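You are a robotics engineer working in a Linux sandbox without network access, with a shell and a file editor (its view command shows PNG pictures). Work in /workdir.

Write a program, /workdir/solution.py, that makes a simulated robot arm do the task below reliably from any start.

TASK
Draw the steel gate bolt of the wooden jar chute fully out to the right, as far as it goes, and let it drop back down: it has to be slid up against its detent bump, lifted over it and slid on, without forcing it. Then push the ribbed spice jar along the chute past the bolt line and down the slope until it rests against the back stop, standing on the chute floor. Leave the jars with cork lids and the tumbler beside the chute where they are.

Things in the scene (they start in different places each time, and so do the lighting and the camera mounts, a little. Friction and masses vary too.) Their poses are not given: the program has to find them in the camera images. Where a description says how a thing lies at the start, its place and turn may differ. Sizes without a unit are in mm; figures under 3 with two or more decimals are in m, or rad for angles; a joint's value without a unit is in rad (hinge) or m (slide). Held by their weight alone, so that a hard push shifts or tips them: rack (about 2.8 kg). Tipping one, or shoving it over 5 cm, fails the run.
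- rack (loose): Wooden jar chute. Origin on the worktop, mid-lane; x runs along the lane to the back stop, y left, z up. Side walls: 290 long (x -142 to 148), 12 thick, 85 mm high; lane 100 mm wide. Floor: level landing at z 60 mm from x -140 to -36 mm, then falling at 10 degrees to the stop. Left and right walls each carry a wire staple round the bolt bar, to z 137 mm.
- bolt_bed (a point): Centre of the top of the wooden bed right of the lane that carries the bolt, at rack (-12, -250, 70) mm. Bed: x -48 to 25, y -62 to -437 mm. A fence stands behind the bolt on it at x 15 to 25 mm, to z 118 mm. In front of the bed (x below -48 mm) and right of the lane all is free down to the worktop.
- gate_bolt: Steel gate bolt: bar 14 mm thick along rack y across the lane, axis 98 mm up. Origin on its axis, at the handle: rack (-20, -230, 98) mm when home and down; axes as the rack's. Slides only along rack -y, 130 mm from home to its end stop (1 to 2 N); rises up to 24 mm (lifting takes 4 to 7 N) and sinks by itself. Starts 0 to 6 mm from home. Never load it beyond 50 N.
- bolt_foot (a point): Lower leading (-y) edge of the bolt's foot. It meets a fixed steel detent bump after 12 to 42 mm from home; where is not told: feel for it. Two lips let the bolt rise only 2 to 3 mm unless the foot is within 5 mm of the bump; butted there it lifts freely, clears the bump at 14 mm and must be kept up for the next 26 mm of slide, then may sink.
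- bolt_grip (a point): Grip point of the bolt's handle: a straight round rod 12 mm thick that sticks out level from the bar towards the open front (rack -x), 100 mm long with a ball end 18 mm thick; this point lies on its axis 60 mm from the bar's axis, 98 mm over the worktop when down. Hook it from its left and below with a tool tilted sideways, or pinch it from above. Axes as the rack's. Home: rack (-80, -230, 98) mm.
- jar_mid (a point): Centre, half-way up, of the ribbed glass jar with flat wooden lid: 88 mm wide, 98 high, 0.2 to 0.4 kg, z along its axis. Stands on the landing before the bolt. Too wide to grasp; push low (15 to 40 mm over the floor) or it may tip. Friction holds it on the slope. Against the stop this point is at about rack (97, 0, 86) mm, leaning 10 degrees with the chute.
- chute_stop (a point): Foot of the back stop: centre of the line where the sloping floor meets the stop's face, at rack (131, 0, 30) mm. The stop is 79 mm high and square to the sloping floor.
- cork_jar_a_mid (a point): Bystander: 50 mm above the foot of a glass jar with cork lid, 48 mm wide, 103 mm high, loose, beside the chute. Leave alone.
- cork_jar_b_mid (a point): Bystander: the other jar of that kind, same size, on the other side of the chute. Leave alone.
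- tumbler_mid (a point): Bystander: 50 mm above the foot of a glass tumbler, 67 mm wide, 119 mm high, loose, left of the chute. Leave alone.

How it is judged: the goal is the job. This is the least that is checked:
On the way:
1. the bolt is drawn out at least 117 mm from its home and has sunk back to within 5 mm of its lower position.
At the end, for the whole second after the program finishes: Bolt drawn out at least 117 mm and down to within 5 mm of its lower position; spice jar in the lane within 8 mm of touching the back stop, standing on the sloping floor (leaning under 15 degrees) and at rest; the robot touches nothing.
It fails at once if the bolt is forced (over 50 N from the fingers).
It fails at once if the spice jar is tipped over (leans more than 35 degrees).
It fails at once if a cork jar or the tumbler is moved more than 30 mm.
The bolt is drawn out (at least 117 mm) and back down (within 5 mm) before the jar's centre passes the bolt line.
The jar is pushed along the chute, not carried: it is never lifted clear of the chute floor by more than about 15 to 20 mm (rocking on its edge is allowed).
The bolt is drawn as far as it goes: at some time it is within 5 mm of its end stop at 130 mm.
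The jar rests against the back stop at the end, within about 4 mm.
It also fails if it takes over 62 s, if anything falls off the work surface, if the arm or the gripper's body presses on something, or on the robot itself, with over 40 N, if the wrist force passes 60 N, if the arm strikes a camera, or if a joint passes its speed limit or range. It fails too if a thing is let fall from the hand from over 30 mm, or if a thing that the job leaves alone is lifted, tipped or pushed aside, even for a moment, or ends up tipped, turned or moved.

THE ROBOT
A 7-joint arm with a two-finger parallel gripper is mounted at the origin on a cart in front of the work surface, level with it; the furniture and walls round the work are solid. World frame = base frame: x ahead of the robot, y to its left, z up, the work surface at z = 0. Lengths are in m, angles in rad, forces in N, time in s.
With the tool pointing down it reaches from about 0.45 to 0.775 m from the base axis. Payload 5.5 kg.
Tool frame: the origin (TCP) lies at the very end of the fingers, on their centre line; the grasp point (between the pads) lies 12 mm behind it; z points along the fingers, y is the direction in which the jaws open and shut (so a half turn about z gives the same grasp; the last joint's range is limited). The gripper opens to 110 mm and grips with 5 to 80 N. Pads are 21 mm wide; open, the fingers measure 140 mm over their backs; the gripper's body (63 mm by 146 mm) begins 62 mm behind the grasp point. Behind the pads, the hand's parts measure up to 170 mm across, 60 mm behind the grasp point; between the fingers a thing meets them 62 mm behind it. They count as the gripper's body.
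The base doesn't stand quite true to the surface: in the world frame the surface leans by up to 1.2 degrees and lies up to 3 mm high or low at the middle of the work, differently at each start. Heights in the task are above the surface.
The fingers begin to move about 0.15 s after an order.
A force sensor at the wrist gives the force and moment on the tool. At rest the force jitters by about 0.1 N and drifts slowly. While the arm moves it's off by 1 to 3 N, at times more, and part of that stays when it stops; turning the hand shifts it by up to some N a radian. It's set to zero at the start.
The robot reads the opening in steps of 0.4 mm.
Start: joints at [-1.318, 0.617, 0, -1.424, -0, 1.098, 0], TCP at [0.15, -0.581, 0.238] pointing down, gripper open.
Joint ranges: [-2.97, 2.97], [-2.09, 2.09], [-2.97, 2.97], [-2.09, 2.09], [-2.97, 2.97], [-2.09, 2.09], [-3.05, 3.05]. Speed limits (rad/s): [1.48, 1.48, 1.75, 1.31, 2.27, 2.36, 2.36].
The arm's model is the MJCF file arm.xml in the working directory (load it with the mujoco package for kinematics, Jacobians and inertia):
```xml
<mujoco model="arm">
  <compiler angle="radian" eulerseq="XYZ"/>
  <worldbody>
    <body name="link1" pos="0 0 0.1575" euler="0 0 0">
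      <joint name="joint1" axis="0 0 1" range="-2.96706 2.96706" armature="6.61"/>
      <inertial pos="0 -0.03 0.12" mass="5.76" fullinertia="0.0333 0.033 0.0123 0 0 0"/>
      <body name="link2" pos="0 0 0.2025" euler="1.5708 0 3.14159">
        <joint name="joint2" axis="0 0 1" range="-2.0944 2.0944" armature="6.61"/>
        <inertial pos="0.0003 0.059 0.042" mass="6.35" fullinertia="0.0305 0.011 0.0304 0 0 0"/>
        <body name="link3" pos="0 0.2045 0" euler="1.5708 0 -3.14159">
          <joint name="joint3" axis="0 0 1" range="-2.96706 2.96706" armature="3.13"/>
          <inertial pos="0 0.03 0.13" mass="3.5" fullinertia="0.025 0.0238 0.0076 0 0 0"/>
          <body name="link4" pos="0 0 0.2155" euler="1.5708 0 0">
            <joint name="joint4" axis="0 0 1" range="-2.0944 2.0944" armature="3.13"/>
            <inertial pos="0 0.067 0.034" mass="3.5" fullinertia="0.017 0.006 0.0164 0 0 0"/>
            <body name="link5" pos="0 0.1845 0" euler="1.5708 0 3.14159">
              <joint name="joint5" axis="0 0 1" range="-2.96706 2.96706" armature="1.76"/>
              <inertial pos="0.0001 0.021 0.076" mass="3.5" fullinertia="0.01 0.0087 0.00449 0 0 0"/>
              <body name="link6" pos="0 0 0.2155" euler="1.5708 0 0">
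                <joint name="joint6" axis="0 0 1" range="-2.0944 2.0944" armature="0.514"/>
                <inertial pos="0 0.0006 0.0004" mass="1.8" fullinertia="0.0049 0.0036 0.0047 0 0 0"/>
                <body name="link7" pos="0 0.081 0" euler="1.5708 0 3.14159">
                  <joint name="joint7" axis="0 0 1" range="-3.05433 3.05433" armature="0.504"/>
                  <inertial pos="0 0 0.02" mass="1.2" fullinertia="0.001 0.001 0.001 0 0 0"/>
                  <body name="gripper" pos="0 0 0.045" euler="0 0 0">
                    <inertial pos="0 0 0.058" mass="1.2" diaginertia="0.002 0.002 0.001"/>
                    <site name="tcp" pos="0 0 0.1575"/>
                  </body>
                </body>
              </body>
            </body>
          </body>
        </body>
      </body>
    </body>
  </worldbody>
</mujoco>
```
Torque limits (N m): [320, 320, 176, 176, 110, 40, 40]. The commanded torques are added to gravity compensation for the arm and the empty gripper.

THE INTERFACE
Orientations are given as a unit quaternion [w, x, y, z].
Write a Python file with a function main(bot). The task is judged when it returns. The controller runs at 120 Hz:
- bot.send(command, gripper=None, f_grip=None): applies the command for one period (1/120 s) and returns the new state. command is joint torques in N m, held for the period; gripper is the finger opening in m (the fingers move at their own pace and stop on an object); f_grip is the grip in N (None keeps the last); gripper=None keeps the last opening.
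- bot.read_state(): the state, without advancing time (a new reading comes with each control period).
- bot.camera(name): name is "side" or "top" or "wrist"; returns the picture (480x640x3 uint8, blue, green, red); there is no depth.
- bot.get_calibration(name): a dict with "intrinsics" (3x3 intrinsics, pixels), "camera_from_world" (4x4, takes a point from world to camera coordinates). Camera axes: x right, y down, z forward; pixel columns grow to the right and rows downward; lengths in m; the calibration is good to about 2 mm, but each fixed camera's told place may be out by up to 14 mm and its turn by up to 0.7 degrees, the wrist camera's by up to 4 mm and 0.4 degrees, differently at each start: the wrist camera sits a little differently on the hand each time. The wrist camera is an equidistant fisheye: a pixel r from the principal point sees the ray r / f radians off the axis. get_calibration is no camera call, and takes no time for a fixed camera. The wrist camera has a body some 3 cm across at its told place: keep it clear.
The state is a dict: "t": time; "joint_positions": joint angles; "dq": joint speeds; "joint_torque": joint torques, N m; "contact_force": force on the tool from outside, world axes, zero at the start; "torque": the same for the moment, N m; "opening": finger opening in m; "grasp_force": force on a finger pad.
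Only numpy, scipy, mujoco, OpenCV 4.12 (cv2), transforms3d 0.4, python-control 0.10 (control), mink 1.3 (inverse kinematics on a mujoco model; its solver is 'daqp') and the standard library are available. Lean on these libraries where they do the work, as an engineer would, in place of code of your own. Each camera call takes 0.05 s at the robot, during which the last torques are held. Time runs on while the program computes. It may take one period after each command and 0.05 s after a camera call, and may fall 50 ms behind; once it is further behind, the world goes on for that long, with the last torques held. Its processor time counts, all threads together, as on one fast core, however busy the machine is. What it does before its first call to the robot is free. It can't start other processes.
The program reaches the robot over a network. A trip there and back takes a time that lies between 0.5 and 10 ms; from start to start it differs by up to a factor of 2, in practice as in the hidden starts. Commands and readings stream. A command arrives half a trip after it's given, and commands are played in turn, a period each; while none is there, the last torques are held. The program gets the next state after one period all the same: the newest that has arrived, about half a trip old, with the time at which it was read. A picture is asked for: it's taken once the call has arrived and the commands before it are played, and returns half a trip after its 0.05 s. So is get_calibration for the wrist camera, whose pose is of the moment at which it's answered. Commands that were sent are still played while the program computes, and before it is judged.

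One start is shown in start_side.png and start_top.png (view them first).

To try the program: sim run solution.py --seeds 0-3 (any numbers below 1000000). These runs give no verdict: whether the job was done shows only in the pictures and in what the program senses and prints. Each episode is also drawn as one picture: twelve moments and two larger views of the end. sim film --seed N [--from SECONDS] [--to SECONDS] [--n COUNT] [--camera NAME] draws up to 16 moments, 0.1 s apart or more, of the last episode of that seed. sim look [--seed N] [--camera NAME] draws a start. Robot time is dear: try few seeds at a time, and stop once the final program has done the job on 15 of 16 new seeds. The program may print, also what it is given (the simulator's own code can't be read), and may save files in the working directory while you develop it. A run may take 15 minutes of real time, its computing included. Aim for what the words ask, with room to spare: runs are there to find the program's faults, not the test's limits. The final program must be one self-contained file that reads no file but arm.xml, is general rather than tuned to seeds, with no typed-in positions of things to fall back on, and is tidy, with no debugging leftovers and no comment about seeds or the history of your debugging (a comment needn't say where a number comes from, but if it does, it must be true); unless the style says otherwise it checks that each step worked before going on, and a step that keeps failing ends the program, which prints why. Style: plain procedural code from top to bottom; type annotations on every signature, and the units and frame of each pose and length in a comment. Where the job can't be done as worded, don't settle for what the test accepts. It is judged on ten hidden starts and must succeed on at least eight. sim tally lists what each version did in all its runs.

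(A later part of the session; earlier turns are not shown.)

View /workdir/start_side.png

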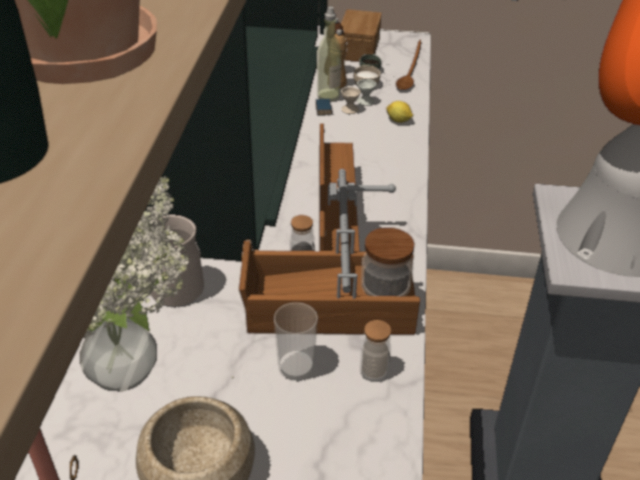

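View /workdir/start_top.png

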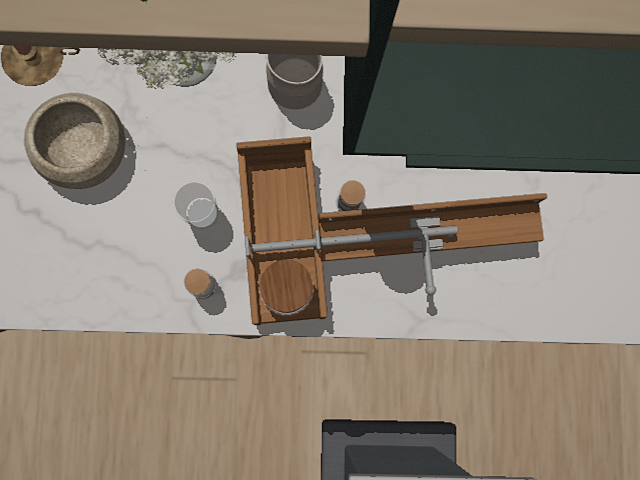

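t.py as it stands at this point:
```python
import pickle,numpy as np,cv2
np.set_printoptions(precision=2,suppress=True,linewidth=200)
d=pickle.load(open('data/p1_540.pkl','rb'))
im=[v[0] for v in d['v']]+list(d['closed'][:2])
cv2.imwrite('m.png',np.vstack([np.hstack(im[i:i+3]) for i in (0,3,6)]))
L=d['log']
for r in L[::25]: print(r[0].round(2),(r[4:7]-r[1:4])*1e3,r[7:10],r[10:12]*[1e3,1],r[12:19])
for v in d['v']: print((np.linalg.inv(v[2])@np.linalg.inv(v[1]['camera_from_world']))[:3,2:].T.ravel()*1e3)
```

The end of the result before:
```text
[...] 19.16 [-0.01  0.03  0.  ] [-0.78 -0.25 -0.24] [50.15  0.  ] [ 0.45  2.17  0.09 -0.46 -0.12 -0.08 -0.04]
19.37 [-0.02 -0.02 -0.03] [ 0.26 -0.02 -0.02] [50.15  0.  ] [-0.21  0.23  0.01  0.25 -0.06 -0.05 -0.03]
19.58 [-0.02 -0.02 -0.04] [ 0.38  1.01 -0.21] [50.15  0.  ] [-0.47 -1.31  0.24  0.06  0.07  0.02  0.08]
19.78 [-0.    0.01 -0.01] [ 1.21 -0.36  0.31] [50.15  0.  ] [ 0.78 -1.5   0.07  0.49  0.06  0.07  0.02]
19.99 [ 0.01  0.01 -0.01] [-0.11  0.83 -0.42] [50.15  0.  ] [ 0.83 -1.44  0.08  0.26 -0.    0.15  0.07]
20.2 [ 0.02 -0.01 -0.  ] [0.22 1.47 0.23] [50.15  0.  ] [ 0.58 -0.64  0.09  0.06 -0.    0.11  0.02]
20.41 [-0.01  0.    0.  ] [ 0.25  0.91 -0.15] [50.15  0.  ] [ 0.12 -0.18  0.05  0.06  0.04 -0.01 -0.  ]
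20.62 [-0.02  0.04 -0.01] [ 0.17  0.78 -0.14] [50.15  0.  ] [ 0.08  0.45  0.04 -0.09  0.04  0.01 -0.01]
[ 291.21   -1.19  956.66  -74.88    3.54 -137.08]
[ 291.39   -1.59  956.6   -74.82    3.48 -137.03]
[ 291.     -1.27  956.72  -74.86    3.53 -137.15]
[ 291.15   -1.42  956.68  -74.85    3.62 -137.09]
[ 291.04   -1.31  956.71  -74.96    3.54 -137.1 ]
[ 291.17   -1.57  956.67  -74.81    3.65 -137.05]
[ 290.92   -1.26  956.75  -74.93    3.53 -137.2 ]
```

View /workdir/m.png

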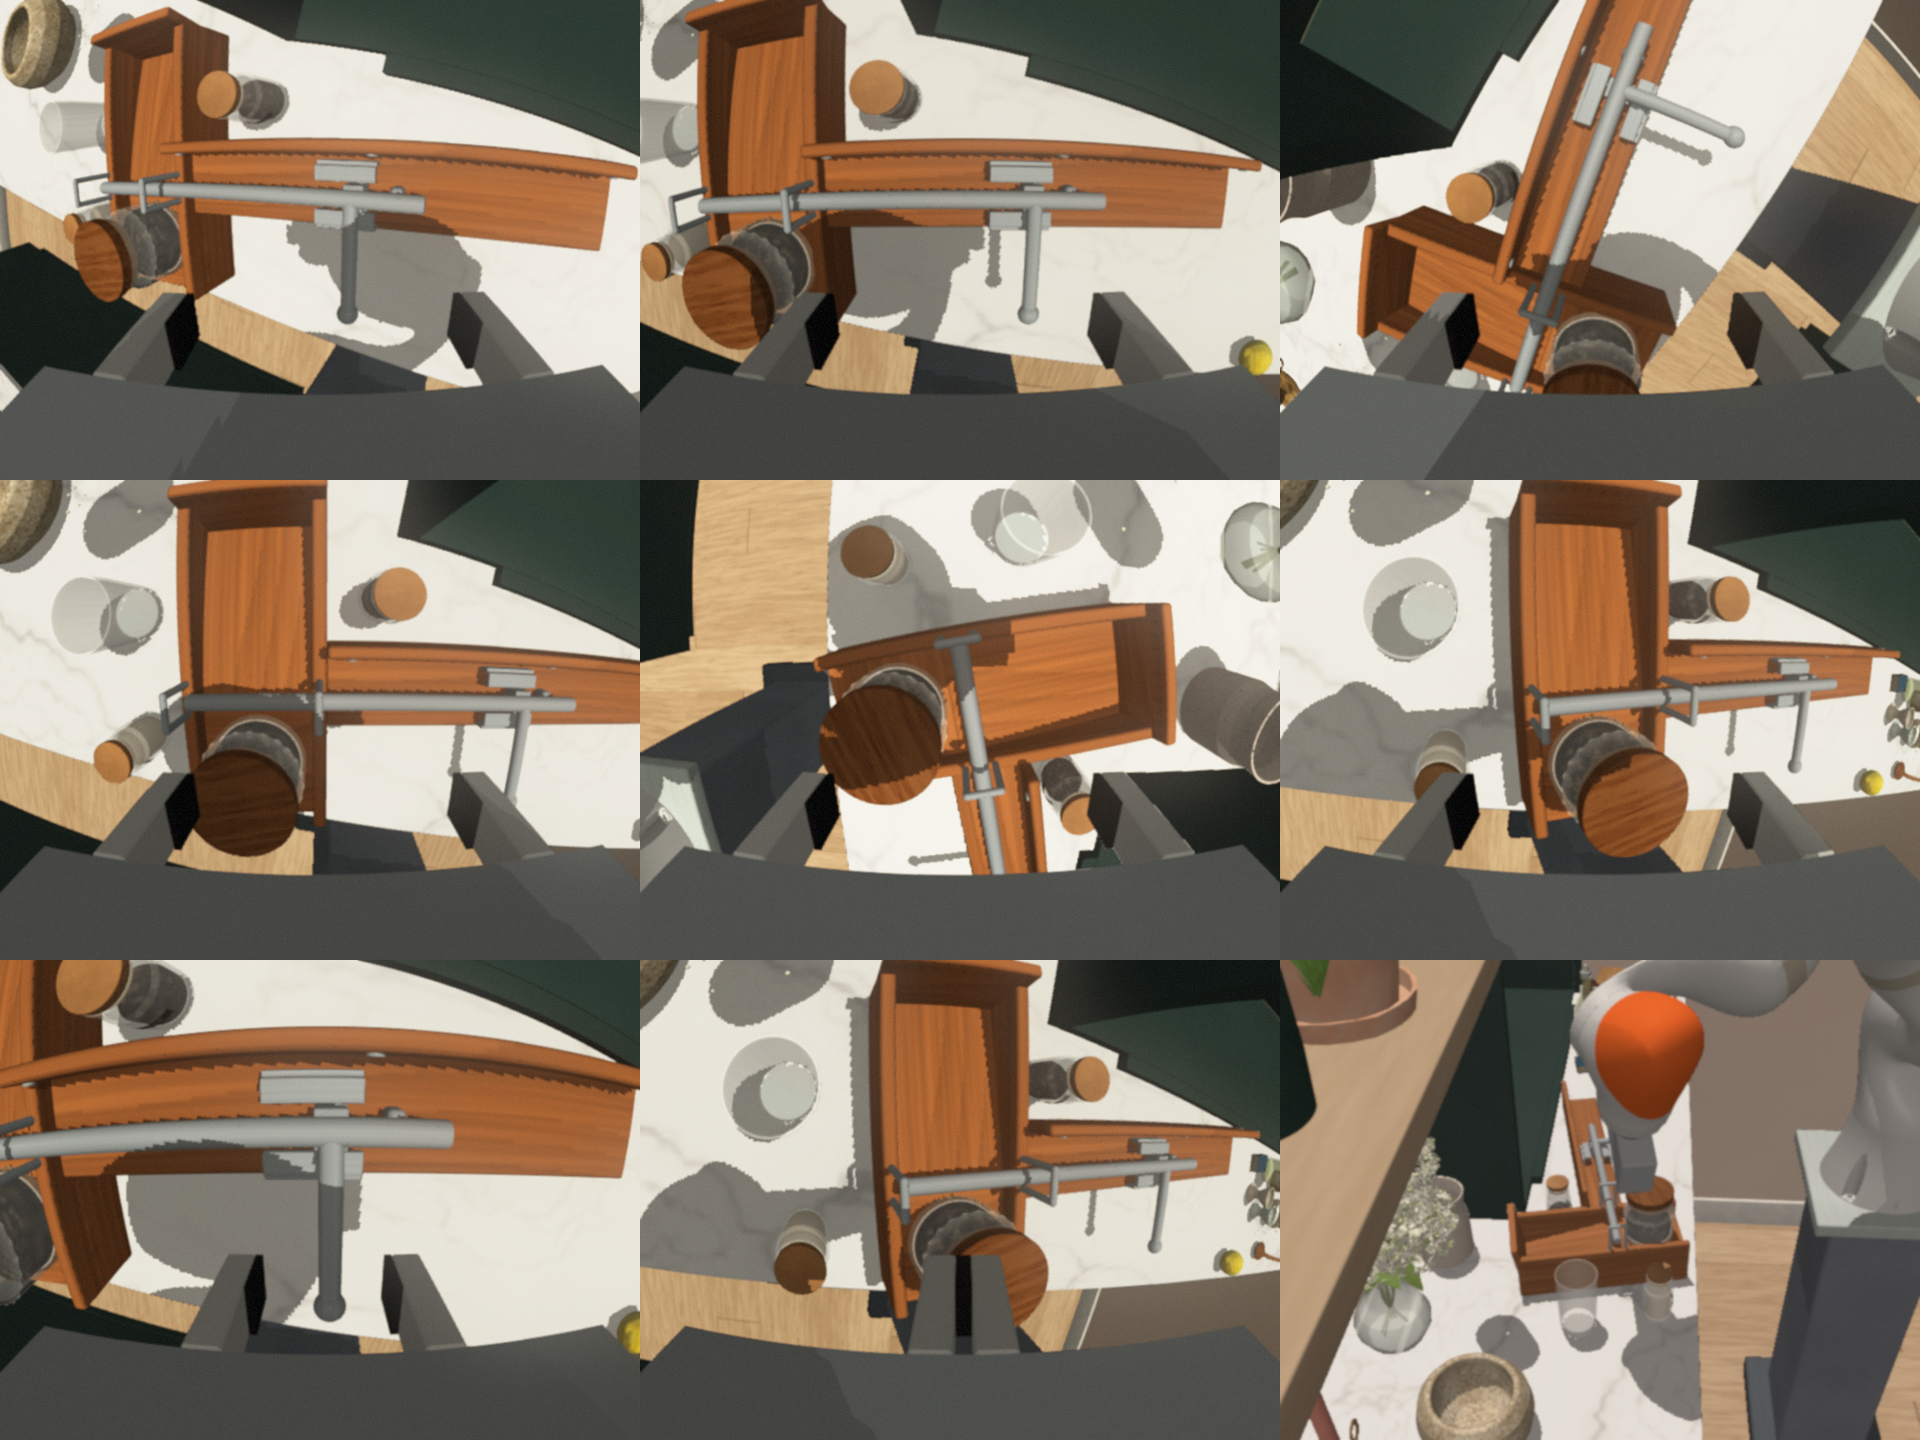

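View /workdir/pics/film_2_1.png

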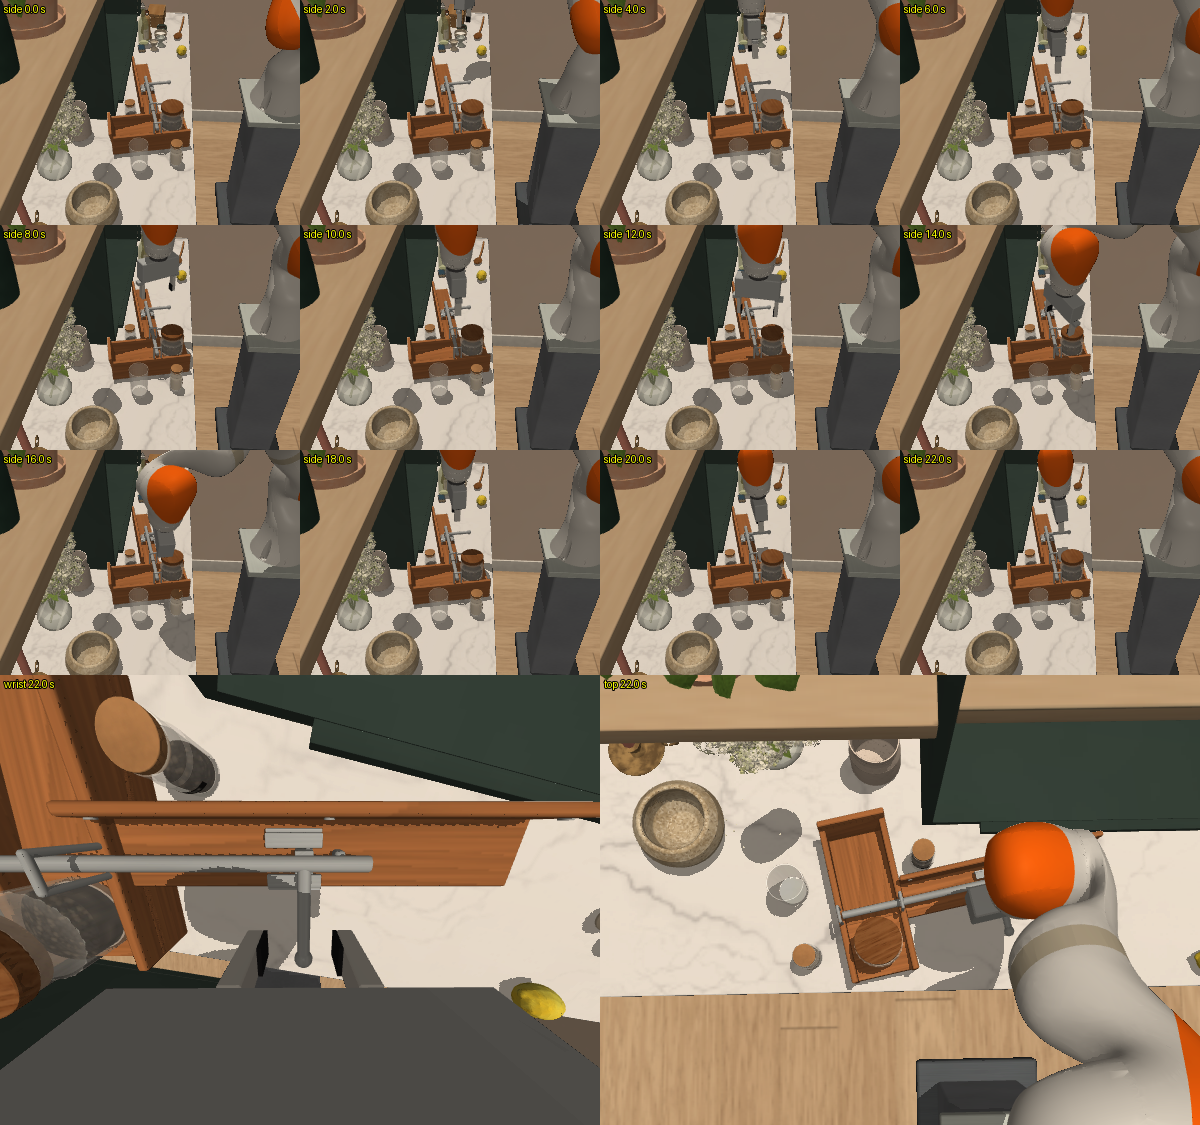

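```bash
cd /workdir; cat > solution.py <<'E'
"""Draw the gate bolt of the jar chute, then push the spice jar down to the back stop.

Units: m, rad, N, s. A pose is a 4x4 matrix that takes points from a frame into its parent frame.
Frames: world (robot base); rack (origin on the worktop mid-lane, x to the back stop, y left, z up);
tool (origin at the finger ends, z along the fingers, y across the jaws); camera (x right, y down).
"""
from dataclasses import dataclass, field
from itertools import product
from typing import Any

import cv2
import mink
import mujoco
import numpy as np
from numpy.typing import ArrayLike
from scipy.optimize import least_squares
from scipy.spatial.transform import Rotation

# Arm and hand
DT = 1 / 120                                # s, control period
BANDWIDTH = 22.0                            # rad/s, of the joint servo
TOOL_DOWN = np.diag([-1.0, 1.0, -1.0])      # tool axes in the rack frame: fingers down, jaws along y
WRIST_CENTRE = (0.0, 0.0, -0.2835)          # m, tool frame
SHOULDER = (0.0, 0.0, 0.36)                 # m, world frame
MIN_REACH = 0.43                            # m, shoulder to wrist centre; keeps the elbow off its limit
FINGER_HALF_WIDTH = 0.0105                  # m, along tool x
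ATTEMPTS = 3                                # tries at each step

# Rack, bolt and jar: m, rack frame
SLOPE = np.radians(10)
LANDING_Z, SLOPE_START_X = 0.060, -0.036
STOP_FOOT = np.array([0.131, 0.0, 0.030])
JAR_WIDTH = 0.088
BOARDS = np.array([                         # lowest and highest corner of each
    [(-0.142, 0.050, 0.0), (0.148, 0.062, 0.085)],      # left wall
    [(-0.142, -0.062, 0.0), (0.148, -0.050, 0.085)],    # right wall
    [(-0.048, -0.437, 0.0), (0.025, -0.062, 0.070)],    # bolt bed
    [(0.015, -0.437, 0.060), (0.025, -0.062, 0.118)],   # fence
])
EDGE_RADIUS = 0.002                         # rounding of the boards' edges
BAR_ENDS = np.array([(-0.020, -0.220, 0.098), (-0.020, 0.040, 0.098)])  # plain stretch of the shut bolt
BAR_RADIUS = 0.007
GRIP_HOME = np.array([-0.080, -0.230, 0.098])
BOLT_TRAVEL = 0.130


class StepFailed(Exception):
    """A step of the job could not be done."""


@dataclass
class Arm:
    """The robot and the state of its servo."""
    bot: Any
    model: mujoco.MjModel
    data: mujoco.MjData                     # at the measured joint angles
    reference: mink.Configuration           # commanded joint angles
    tasks: list[mink.Task]                  # tool pose first
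    state: dict[str, Any]                   # newest reading
    target: np.ndarray                      # commanded tool pose, world frame
    speed: np.ndarray = field(default_factory=lambda: np.zeros(7))      # rad/s, commanded
    integral: np.ndarray = field(default_factory=lambda: np.zeros(7))   # rad, integral action
    force: np.ndarray = field(default_factory=lambda: np.zeros(3))      # N, world axes, smoothed


@dataclass
class View:
    """One camera picture."""
    wood: np.ndarray                        # per pixel: about 0.5 on the rack's wood, 0 on grey or white
    intrinsics: np.ndarray                  # pixels
    pose: np.ndarray                        # of the camera as told, world frame
    fisheye: bool


# ---------------------------------------------------------------- geometry

def make_pose(rotation: np.ndarray, position: ArrayLike) -> np.ndarray:
    """Pose from a rotation matrix and a position (m), both in the parent frame."""
    pose = np.eye(4)
    pose[:3, :3], pose[:3, 3] = rotation, position
    return pose


def transform(pose: np.ndarray, points: ArrayLike) -> np.ndarray:
    """Take points (m) from a pose's own frame into its parent frame."""
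    return np.asarray(points) @ pose[:3, :3].T + pose[:3, 3]


def adjusted(pose: np.ndarray, change: np.ndarray) -> np.ndarray:
    """The pose shifted by change[:3] (m) and turned by change[3:] (rad), in its own frame."""
    return pose @ make_pose(Rotation.from_rotvec(change[3:]).as_matrix(), change[:3])


# ---------------------------------------------------------------- vision

def wood_map(image: np.ndarray) -> np.ndarray:
    """How far each pixel's colour is towards red-brown, largely regardless of light and shadow."""
    blue, _, red = cv2.split(image.astype(np.float32))
    return (red - blue) / (red + blue + 10)


def project(view: View, points: np.ndarray) -> np.ndarray:
    """Pixels (column, row) of points (m, camera frame)."""
    if view.fisheye:
        radius = np.hypot(points[..., 0], points[..., 1]) + 1e-12
        scale = np.arctan2(radius, points[..., 2]) / radius
    else:
        scale = 1 / points[..., 2]
    return points[..., :2] * scale[..., None] * np.diag(view.intrinsics)[:2] + view.intrinsics[:2, 2]
E
cat > vis.py <<'E'
from solution import *
import solution as S
def rack_solids():
    boards="".join('<geom type="box" pos="{} {} {}" size="{} {} {}"/>'.format(*(lo+hi)/2,*(hi-lo)/2) for lo,hi in BOARDS)
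    m=mujoco.MjModel.from_xml_string(f'''<mujoco><worldbody>{boards}
    <geom name="landing" type="box" pos="-.088 0 .03" size=".052 .05 .03"/>
    <geom name="slope" type="box" pos=".0466 0 .0401" size=".085 .05 .005" euler="0 10 0"/>
    <geom name="stop" type="box" pos=".144 0 .068" size=".008 .064 .042" euler="0 10 0"/>
    <geom name="bar" type="cylinder" fromto="-.02 .06 .098 -.02 -.29 .098" size=".007"/>
    <geom name="handle" type="capsule" fromto="-.02 -.233 .098 -.12 -.233 .098" size=".012"/>
    <geom name="lips" type="box" pos="-.02 -.235 .078" size=".032 .05 .012"/>
    <geom name="left staple" type="box" pos="-.02 .056 .111" size=".018 .005 .028"/>
    <geom name="right staple" type="box" pos="-.02 -.056 .111" size=".018 .005 .028"/>
    <geom name="jar" type="cylinder" pos="-.08 0 .11" size=".052 .051"/>
    </worldbody></mujoco>''')
    d=mujoco.MjData(m);mujoco.mj_forward(m,d);return m,d
def edge_samples():
    rows=[]
    def add(a,b,r,g):
        L=np.linalg.norm(b-a);n=int(L/.008)
        for p in np.linspace(a,b,n+2)[1:-1]:
            for s in (1,-1): rows.append(np.r_[p,s*(b-a)/L,r,g])
    for g,(lo,hi) in enumerate(BOARDS):
        c=np.array(list(product(*zip(lo+S.EDGE_RADIUS,hi-S.EDGE_RADIUS))))
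        for i in range(8):
            for j in range(i):
                if np.count_nonzero(c[i]-c[j])==1:add(c[i],c[j],S.EDGE_RADIUS,g)
    add(*BAR_ENDS,BAR_RADIUS,7)
    return np.array(rows)
def hits(m,d,eye,pts):
    n=len(pts);g=np.zeros(n,np.int32);dist=np.zeros(n)
    v=pts-eye;v/=np.linalg.norm(v,axis=1)[:,None]
    mujoco.mj_multiRay(m,d,eye,v.ravel(),None,1,-1,g,dist,None,n,10.)
    return g
def outline(m,d,E,eye):
    n=np.cross(E[:,3:6],E[:,:3]-eye);n/=np.linalg.norm(n,axis=1)[:,None]
    p=E[:,:3]+E[:,6:7]*n
    gi,g1,g2=[hits(m,d,eye,p+k*n) for k in (-.001,.0015,.005)]
    bar=E[:,7]==7
    ok=(gi==E[:,7])&np.where(bar,(g1>=0)&(g1<7)&(g2>=0)&(g2<7),(g1<0)&(g2<0))
    n[bar]*=-1
    return p[ok],n[ok]
def sample(im,px):
    return cv2.remap(im,px.astype(np.float32),None,cv2.INTER_LINEAR)
def match(view,C,p,n,reach,mode):
    px=project(view,transform(C,p));d=project(view,transform(C,p+.001*n))-px;d/=np.linalg.norm(d,axis=1)[:,None]
    off=np.arange(-reach,reach+.1,.5)
    line=px[:,None]+off[None,:,None]*d[:,None]
    prof=sample(view.wood,line)
    drop=prof[:,:-6]-prof[:,6:]
    k=drop.argmax(1);e=px+off[k+3,None]*d
    ok=(drop.max(1)>.12)&np.all((line>2)&(line<[637,280]),axis=(1,2))
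    if mode:
        o=np.arange(-3,3.1,.5)
        col=sample(view.img.astype(np.float32),e[:,None]+o[None,:,None]*d[:,None])
        g=(np.diff(col,axis=1)**2).sum(2) if mode==1 else np.clip(-np.diff(col[...,2]-col[...,0],axis=1),0,None)**2
        e=e+d*((g@(o[1:]-.25))/(g.sum(1)+1e-6))[:,None]
    return p[ok],e[ok],d[ok]
def fit(views,R,mode=1,foc=False):
    m,d=rack_solids();E=edge_samples();x=np.zeros(15)
    sig=np.r_[.03,.03,.005,.02,.02,.1,[.003]*3,[.005]*3,[.005 if foc else 1e-6]*3]
    cam=lambda v,x:np.linalg.inv(adjusted(v.pose,x[6:12]))@adjusted(R,x[:6])
    for reach in (35,25,15,8,5,5):
        M=[match(v,cam(v,x),*outline(m,d,E,np.linalg.inv(cam(v,x))[:3,3].copy()),reach,mode) for v in views]
        def res(x):
            return np.concatenate([((v.intrinsics[:2,2]+x[13:]*370+(project(v,transform(cam(v,x),p))-v.intrinsics[:2,2])*(1+x[12])-e)*dd).sum(1) for v,(p,e,dd) in zip(views,M)]+[x/sig])
        r=least_squares(res,x,loss='cauchy',f_scale=reach/6,x_scale=sig,max_nfev=10);x=r.x
    f=r.fun[:-15]
    return adjusted(R,x[:6]),x,f,M,cam
E
cat > t.py <<'E'
from vis import *
import pickle,time
np.set_printoptions(precision=2,suppress=True,linewidth=200)
d=pickle.load(open('data/p1_540.pkl','rb'))
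V=[]
for im,c,T in d['v']:
    v=View(wood_map(im),c['intrinsics'],np.linalg.inv(c['camera_from_world']),True);v.img=im;V.append(v)
def go(idx,**k):
    t=time.process_time();R,x,f,M,cam=fit([V[i] for i in idx],d['R'],**k)
    print(idx,k,S.EDGE_RADIUS,'grip',transform(R,GRIP_HOME)*1e3,'o',R[:3,3]*1e3,np.degrees(x[3:6]),'cam',x[6:9]*1e3,np.degrees(x[9:12]),x[12:]*100,len(f),np.median(abs(f)).round(3),(abs(f)<1).mean().round(2),round(time.process_time()-t,2));return x,M,cam
for mode in (0,1,2):
  for S.EDGE_RADIUS in (.001,.002,.003): go(range(7),mode=mode)
S.EDGE_RADIUS=.003
for idx in [(0,2,4,5),(0,4,5),(0,2,5),(1,2,4),(0,2,3,5)]:go(idx)
go(range(7),foc=True)
x,M,cam=go(range(7))
ims=[]
for v,(p,e,dd) in zip(V,M):
    im=v.img.copy();q=project(v,transform(cam(v,x),p))
    for a,b in zip(q,e):cv2.circle(im,tuple(np.round(a).astype(int)),2,(0,255,0) if np.linalg.norm(a-b)<1 else (255,0,255),-1)
    ims.append(im[:320])
cv2.imwrite('m.png',np.vstack([np.hstack(ims[i:i+2]) for i in (0,2,4)]))
E
OMP_NUM_THREADS=1 python t.py
```

View /workdir/m.png

```text
range(0, 7) {'mode': 0} 0.001 grip [519.08  44.62 101.26] o [547.09 286.14   2.33] [ 0.28  1.49 -0.04] cam [ 0.77  1.38 -6.98] [0.47 0.49 0.1 ] [-0. -0.  0.] 1019 0.502 0.75 0.77
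range(0, 7) {'mode': 0} 0.002 grip [518.85  44.55 101.22] o [547.34 286.01   2.28] [ 0.25  1.4  -0.12] cam [ 1.35  1.23 -5.85] [0.46 0.39 0.15] [-0. -0.  0.] 1015 0.501 0.77 0.7
range(0, 7) {'mode': 0} 0.003 grip [518.63  44.39 100.93] o [547.47 285.78   1.92] [ 0.2   1.32 -0.16] cam [ 1.76  0.98 -4.52] [0.43 0.32 0.17] [-0. -0.  0.] 1019 0.486 0.79 0.71
range(0, 7) {'mode': 1} 0.001 grip [518.81  44.51 100.28] o [547.02 285.54   0.22] [-0.05  1.34 -0.  ] cam [ 1.39 -0.43 -2.9 ] [0.2  0.32 0.05] [0. 0. 0.] 1033 0.316 0.83 0.67
range(0, 7) {'mode': 1} 0.002 grip [518.63  44.37 100.42] o [547.03 285.43   0.48] [-0.03  1.32 -0.05] cam [ 1.73 -0.39 -2.26] [0.2  0.27 0.06] [0. 0. 0.] 1021 0.282 0.85 0.57
range(0, 7) {'mode': 1} 0.003 grip [518.46  44.18 100.24] o [547.06 285.29   0.47] [ 0.01  1.31 -0.09] cam [ 2.19 -0.52 -1.34] [0.18 0.2  0.08] [0. 0. 0.] 1022 0.249 0.87 0.54
range(0, 7) {'mode': 2} 0.001 grip [519.1   44.31 100.24] o [547.38 285.89   1.51] [ 0.3   1.41 -0.08] cam [ 0.51  1.16 -6.25] [0.48 0.57 0.11] [-0. -0.  0.] 1020 0.444 0.75 0.59
range(0, 7) {'mode': 2} 0.002 grip [518.81  44.19  99.89] o [547.46 285.79   1.35] [ 0.34  1.38 -0.15] cam [ 1.3   0.97 -4.93] [0.46 0.43 0.15] [-0. -0.  0.] 1013 0.422 0.78 0.61
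range(0, 7) {'mode': 2} 0.003 grip [518.55  44.05  99.71] o [547.59 285.6    1.15] [ 0.31  1.31 -0.22] cam [ 1.86  0.78 -3.7 ] [0.43 0.33 0.19] [-0. -0.  0.] 1019 0.408 0.79 0.61
(0, 2, 4, 5) {} 0.003 grip [518.55  44.12 100.21] o [546.88 285.24   0.38] [ 0.01  1.36 -0.05] cam [ 1.99 -0.63 -1.07] [0.18 0.23 0.04] [-0.  0.  0.] 525 0.237 0.88 0.32
(0, 4, 5) {} 0.003 grip [518.38  43.8  100.04] o [546.79 284.89   0.18] [ 0.01  1.39 -0.08] cam [ 2.03 -0.47 -0.9 ] [0.17 0.26 0.06] [-0. -0.  0.] 443 0.23 0.88 0.26
(0, 2, 5) {} 0.003 grip [519.08  44.6  100.54] o [547.45 285.37  -0.1 ] [-0.17  1.41 -0.06] cam [ 0.54 -1.3  -1.14] [0.16 0.42 0.1 ] [-0.  0.  0.] 455 0.255 0.88 0.26
(1, 2, 4) {} 0.003 grip [518.94  44.63  99.51] o [546.8  285.72  -0.51] [-0.08  1.22  0.13] cam [ 2.29 -1.49 -0.53] [ 0.13  0.16 -0.13] [-0. -0.  0.] 370 0.15 0.99 0.23
(0, 2, 3, 5) {} 0.003 grip [519.02  44.67 100.82] o [547.35 285.37  -0.01] [-0.19  1.51 -0.09] cam [ 0.48 -0.96 -1.31] [0.21 0.43 0.12] [-0.  0.  0.] 635 0.371 0.83 0.4
range(0, 7) {'foc': True} 0.003 grip [518.52  44.12 100.11] o [546.87 285.21   0.24] [ 0.02  1.42 -0.08] cam [ 2.18 -0.26 -2.18] [-0.04  0.3   0.1 ] [0.29 0.19 0.48] 1032 0.253 0.88 0.54
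range(0, 7) {} 0.003 grip [518.46  44.18 100.24] o [547.06 285.29   0.47] [ 0.01  1.31 -0.09] cam [ 2.19 -0.52 -1.34] [0.18 0.2  0.08] [0. 0. 0.] 1022 0.249 0.87 0.53
```

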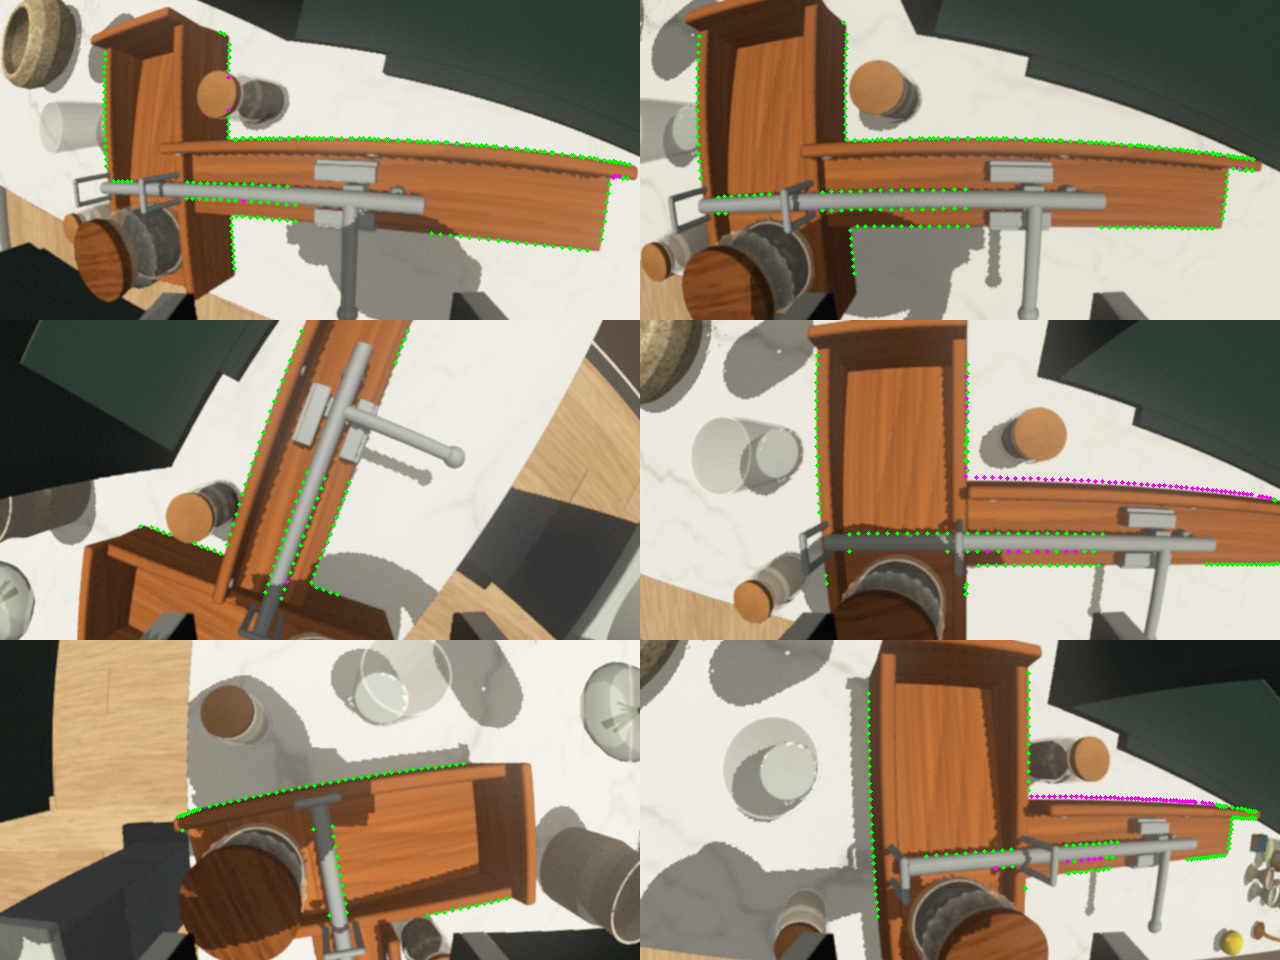

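```bash
cd /workdir; sed -i '/^for mode in/,$d' t.py; cat >> t.py <<'E'
for S.EDGE_RADIUS in (.002,.003,.004):
  for z in (.02,.03,.04,.05,.058):
    BOARDS[2,0,2]=z;BOARDS[3,0,2]=.062;print(z,end=' ');go(range(7))
cv2.imwrite('m.png',np.vstack([cv2.resize(V[i].img[110:270,310:640],None,fx=4,fy=4,interpolation=cv2.INTER_CUBIC) for i in (3,5)]))
E
OMP_NUM_THREADS=1 python t.py
```

View /workdir/m.png

```text
0.02 range(0, 7) {} 0.002 grip [518.72  44.39 100.53] o [546.93 285.45   0.54] [-0.03  1.34 -0.01] cam [ 1.57 -0.44 -2.43] [0.19 0.3  0.03] [0. 0. 0.] 1018 0.289 0.85 0.6
0.03 range(0, 7) {} 0.002 grip [518.79  44.4  100.6 ] o [546.85 285.48   0.61] [-0.03  1.36  0.02] cam [ 1.48 -0.48 -2.55] [0.19 0.32 0.  ] [0. 0. 0.] 1017 0.292 0.86 0.59
0.04 range(0, 7) {} 0.002 grip [518.5   44.39 100.2 ] o [547.27 285.43   0.3 ] [-0.05  1.22 -0.09] cam [ 1.91 -0.34 -2.  ] [0.21 0.23 0.11] [0. 0. 0.] 1096 0.283 0.95 0.57
0.05 range(0, 7) {} 0.002 grip [518.43  44.4   99.94] o [547.34 285.46   0.14] [-0.04  1.19 -0.11] cam [ 2.06 -0.41 -1.69] [0.2  0.19 0.12] [0. 0. 0.] 1112 0.259 0.95 0.58
0.058 range(0, 7) {} 0.002 grip [518.33  44.46  99.66] o [547.64 285.5   -0.07] [-0.05  1.11 -0.18] cam [ 2.19 -0.4  -1.41] [0.21 0.16 0.18] [0. 0. 0.] 1023 0.227 0.94 0.58
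0.02 range(0, 7) {} 0.003 grip [518.53  44.2  100.3 ] o [546.97 285.31   0.49] [ 0.    1.32 -0.06] cam [ 2.1  -0.59 -1.42] [0.18 0.22 0.05] [0. 0. 0.] 1017 0.255 0.87 0.63
0.03 range(0, 7) {} 0.003 grip [518.6   44.21 100.36] o [546.9  285.33   0.52] [-0.    1.33 -0.03] cam [ 2.   -0.66 -1.51] [0.17 0.23 0.02] [0. 0. 0.] 1016 0.259 0.88 0.56
0.04 range(0, 7) {} 0.003 grip [518.42  44.23 100.24] o [547.17 285.31   0.46] [-0.02  1.24 -0.1 ] cam [ 2.23 -0.44 -1.35] [0.2  0.19 0.09] [0. 0. 0.] 1059 0.244 0.96 0.56
0.05 range(0, 7) {} 0.003 grip [518.27  44.24  99.95] o [547.33 285.34   0.31] [ 0.01  1.2  -0.15] cam [ 2.44 -0.46 -1.  ] [0.19 0.14 0.14] [0. 0. 0.] 1114 0.241 0.96 0.52
0.058 range(0, 7) {} 0.003 grip [518.15  44.27  99.78] o [547.59 285.33   0.16] [-0.01  1.13 -0.21] cam [ 2.53 -0.38 -0.8 ] [0.21 0.12 0.2 ] [0. 0. 0.] 1024 0.195 0.96 0.55
0.02 range(0, 7) {} 0.004 grip [518.54  44.    99.87] o [546.66 285.34   0.54] [ 0.18  1.5  -0.07] cam [ 3.16 -0.79 -0.88] [0.16 0.03 0.  ] [-0.  0.  0.] 925 0.283 0.87 0.54
0.03 range(0, 7) {} 0.004 grip [518.59  44.03  99.92] o [546.63 285.37   0.57] [ 0.18  1.51 -0.05] cam [ 3.14 -0.84 -0.98] [ 0.16  0.03 -0.02] [-0.  0.  0.] 924 0.287 0.94 0.53
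0.04 range(0, 7) {} 0.004 grip [518.34  44.    99.81] o [546.98 285.26   0.43] [ 0.12  1.35 -0.13] cam [ 3.15 -0.61 -0.67] [0.18 0.03 0.07] [0. 0. 0.] 962 0.242 0.97 0.59
0.05 range(0, 7) {} 0.004 grip [518.17  44.02  99.51] o [547.2  285.27   0.21] [ 0.12  1.28 -0.19] cam [ 3.27 -0.63 -0.25] [ 0.17 -0.01  0.13] [-0.  0.  0.] 1019 0.215 0.96 0.66
0.058 range(0, 7) {} 0.004 grip [518.05  44.07  99.5 ] o [547.48 285.24   0.13] [ 0.06  1.17 -0.24] cam [ 3.2  -0.55 -0.14] [0.18 0.01 0.19] [-0.  0.  0.] 930 0.191 0.97 0.51
```

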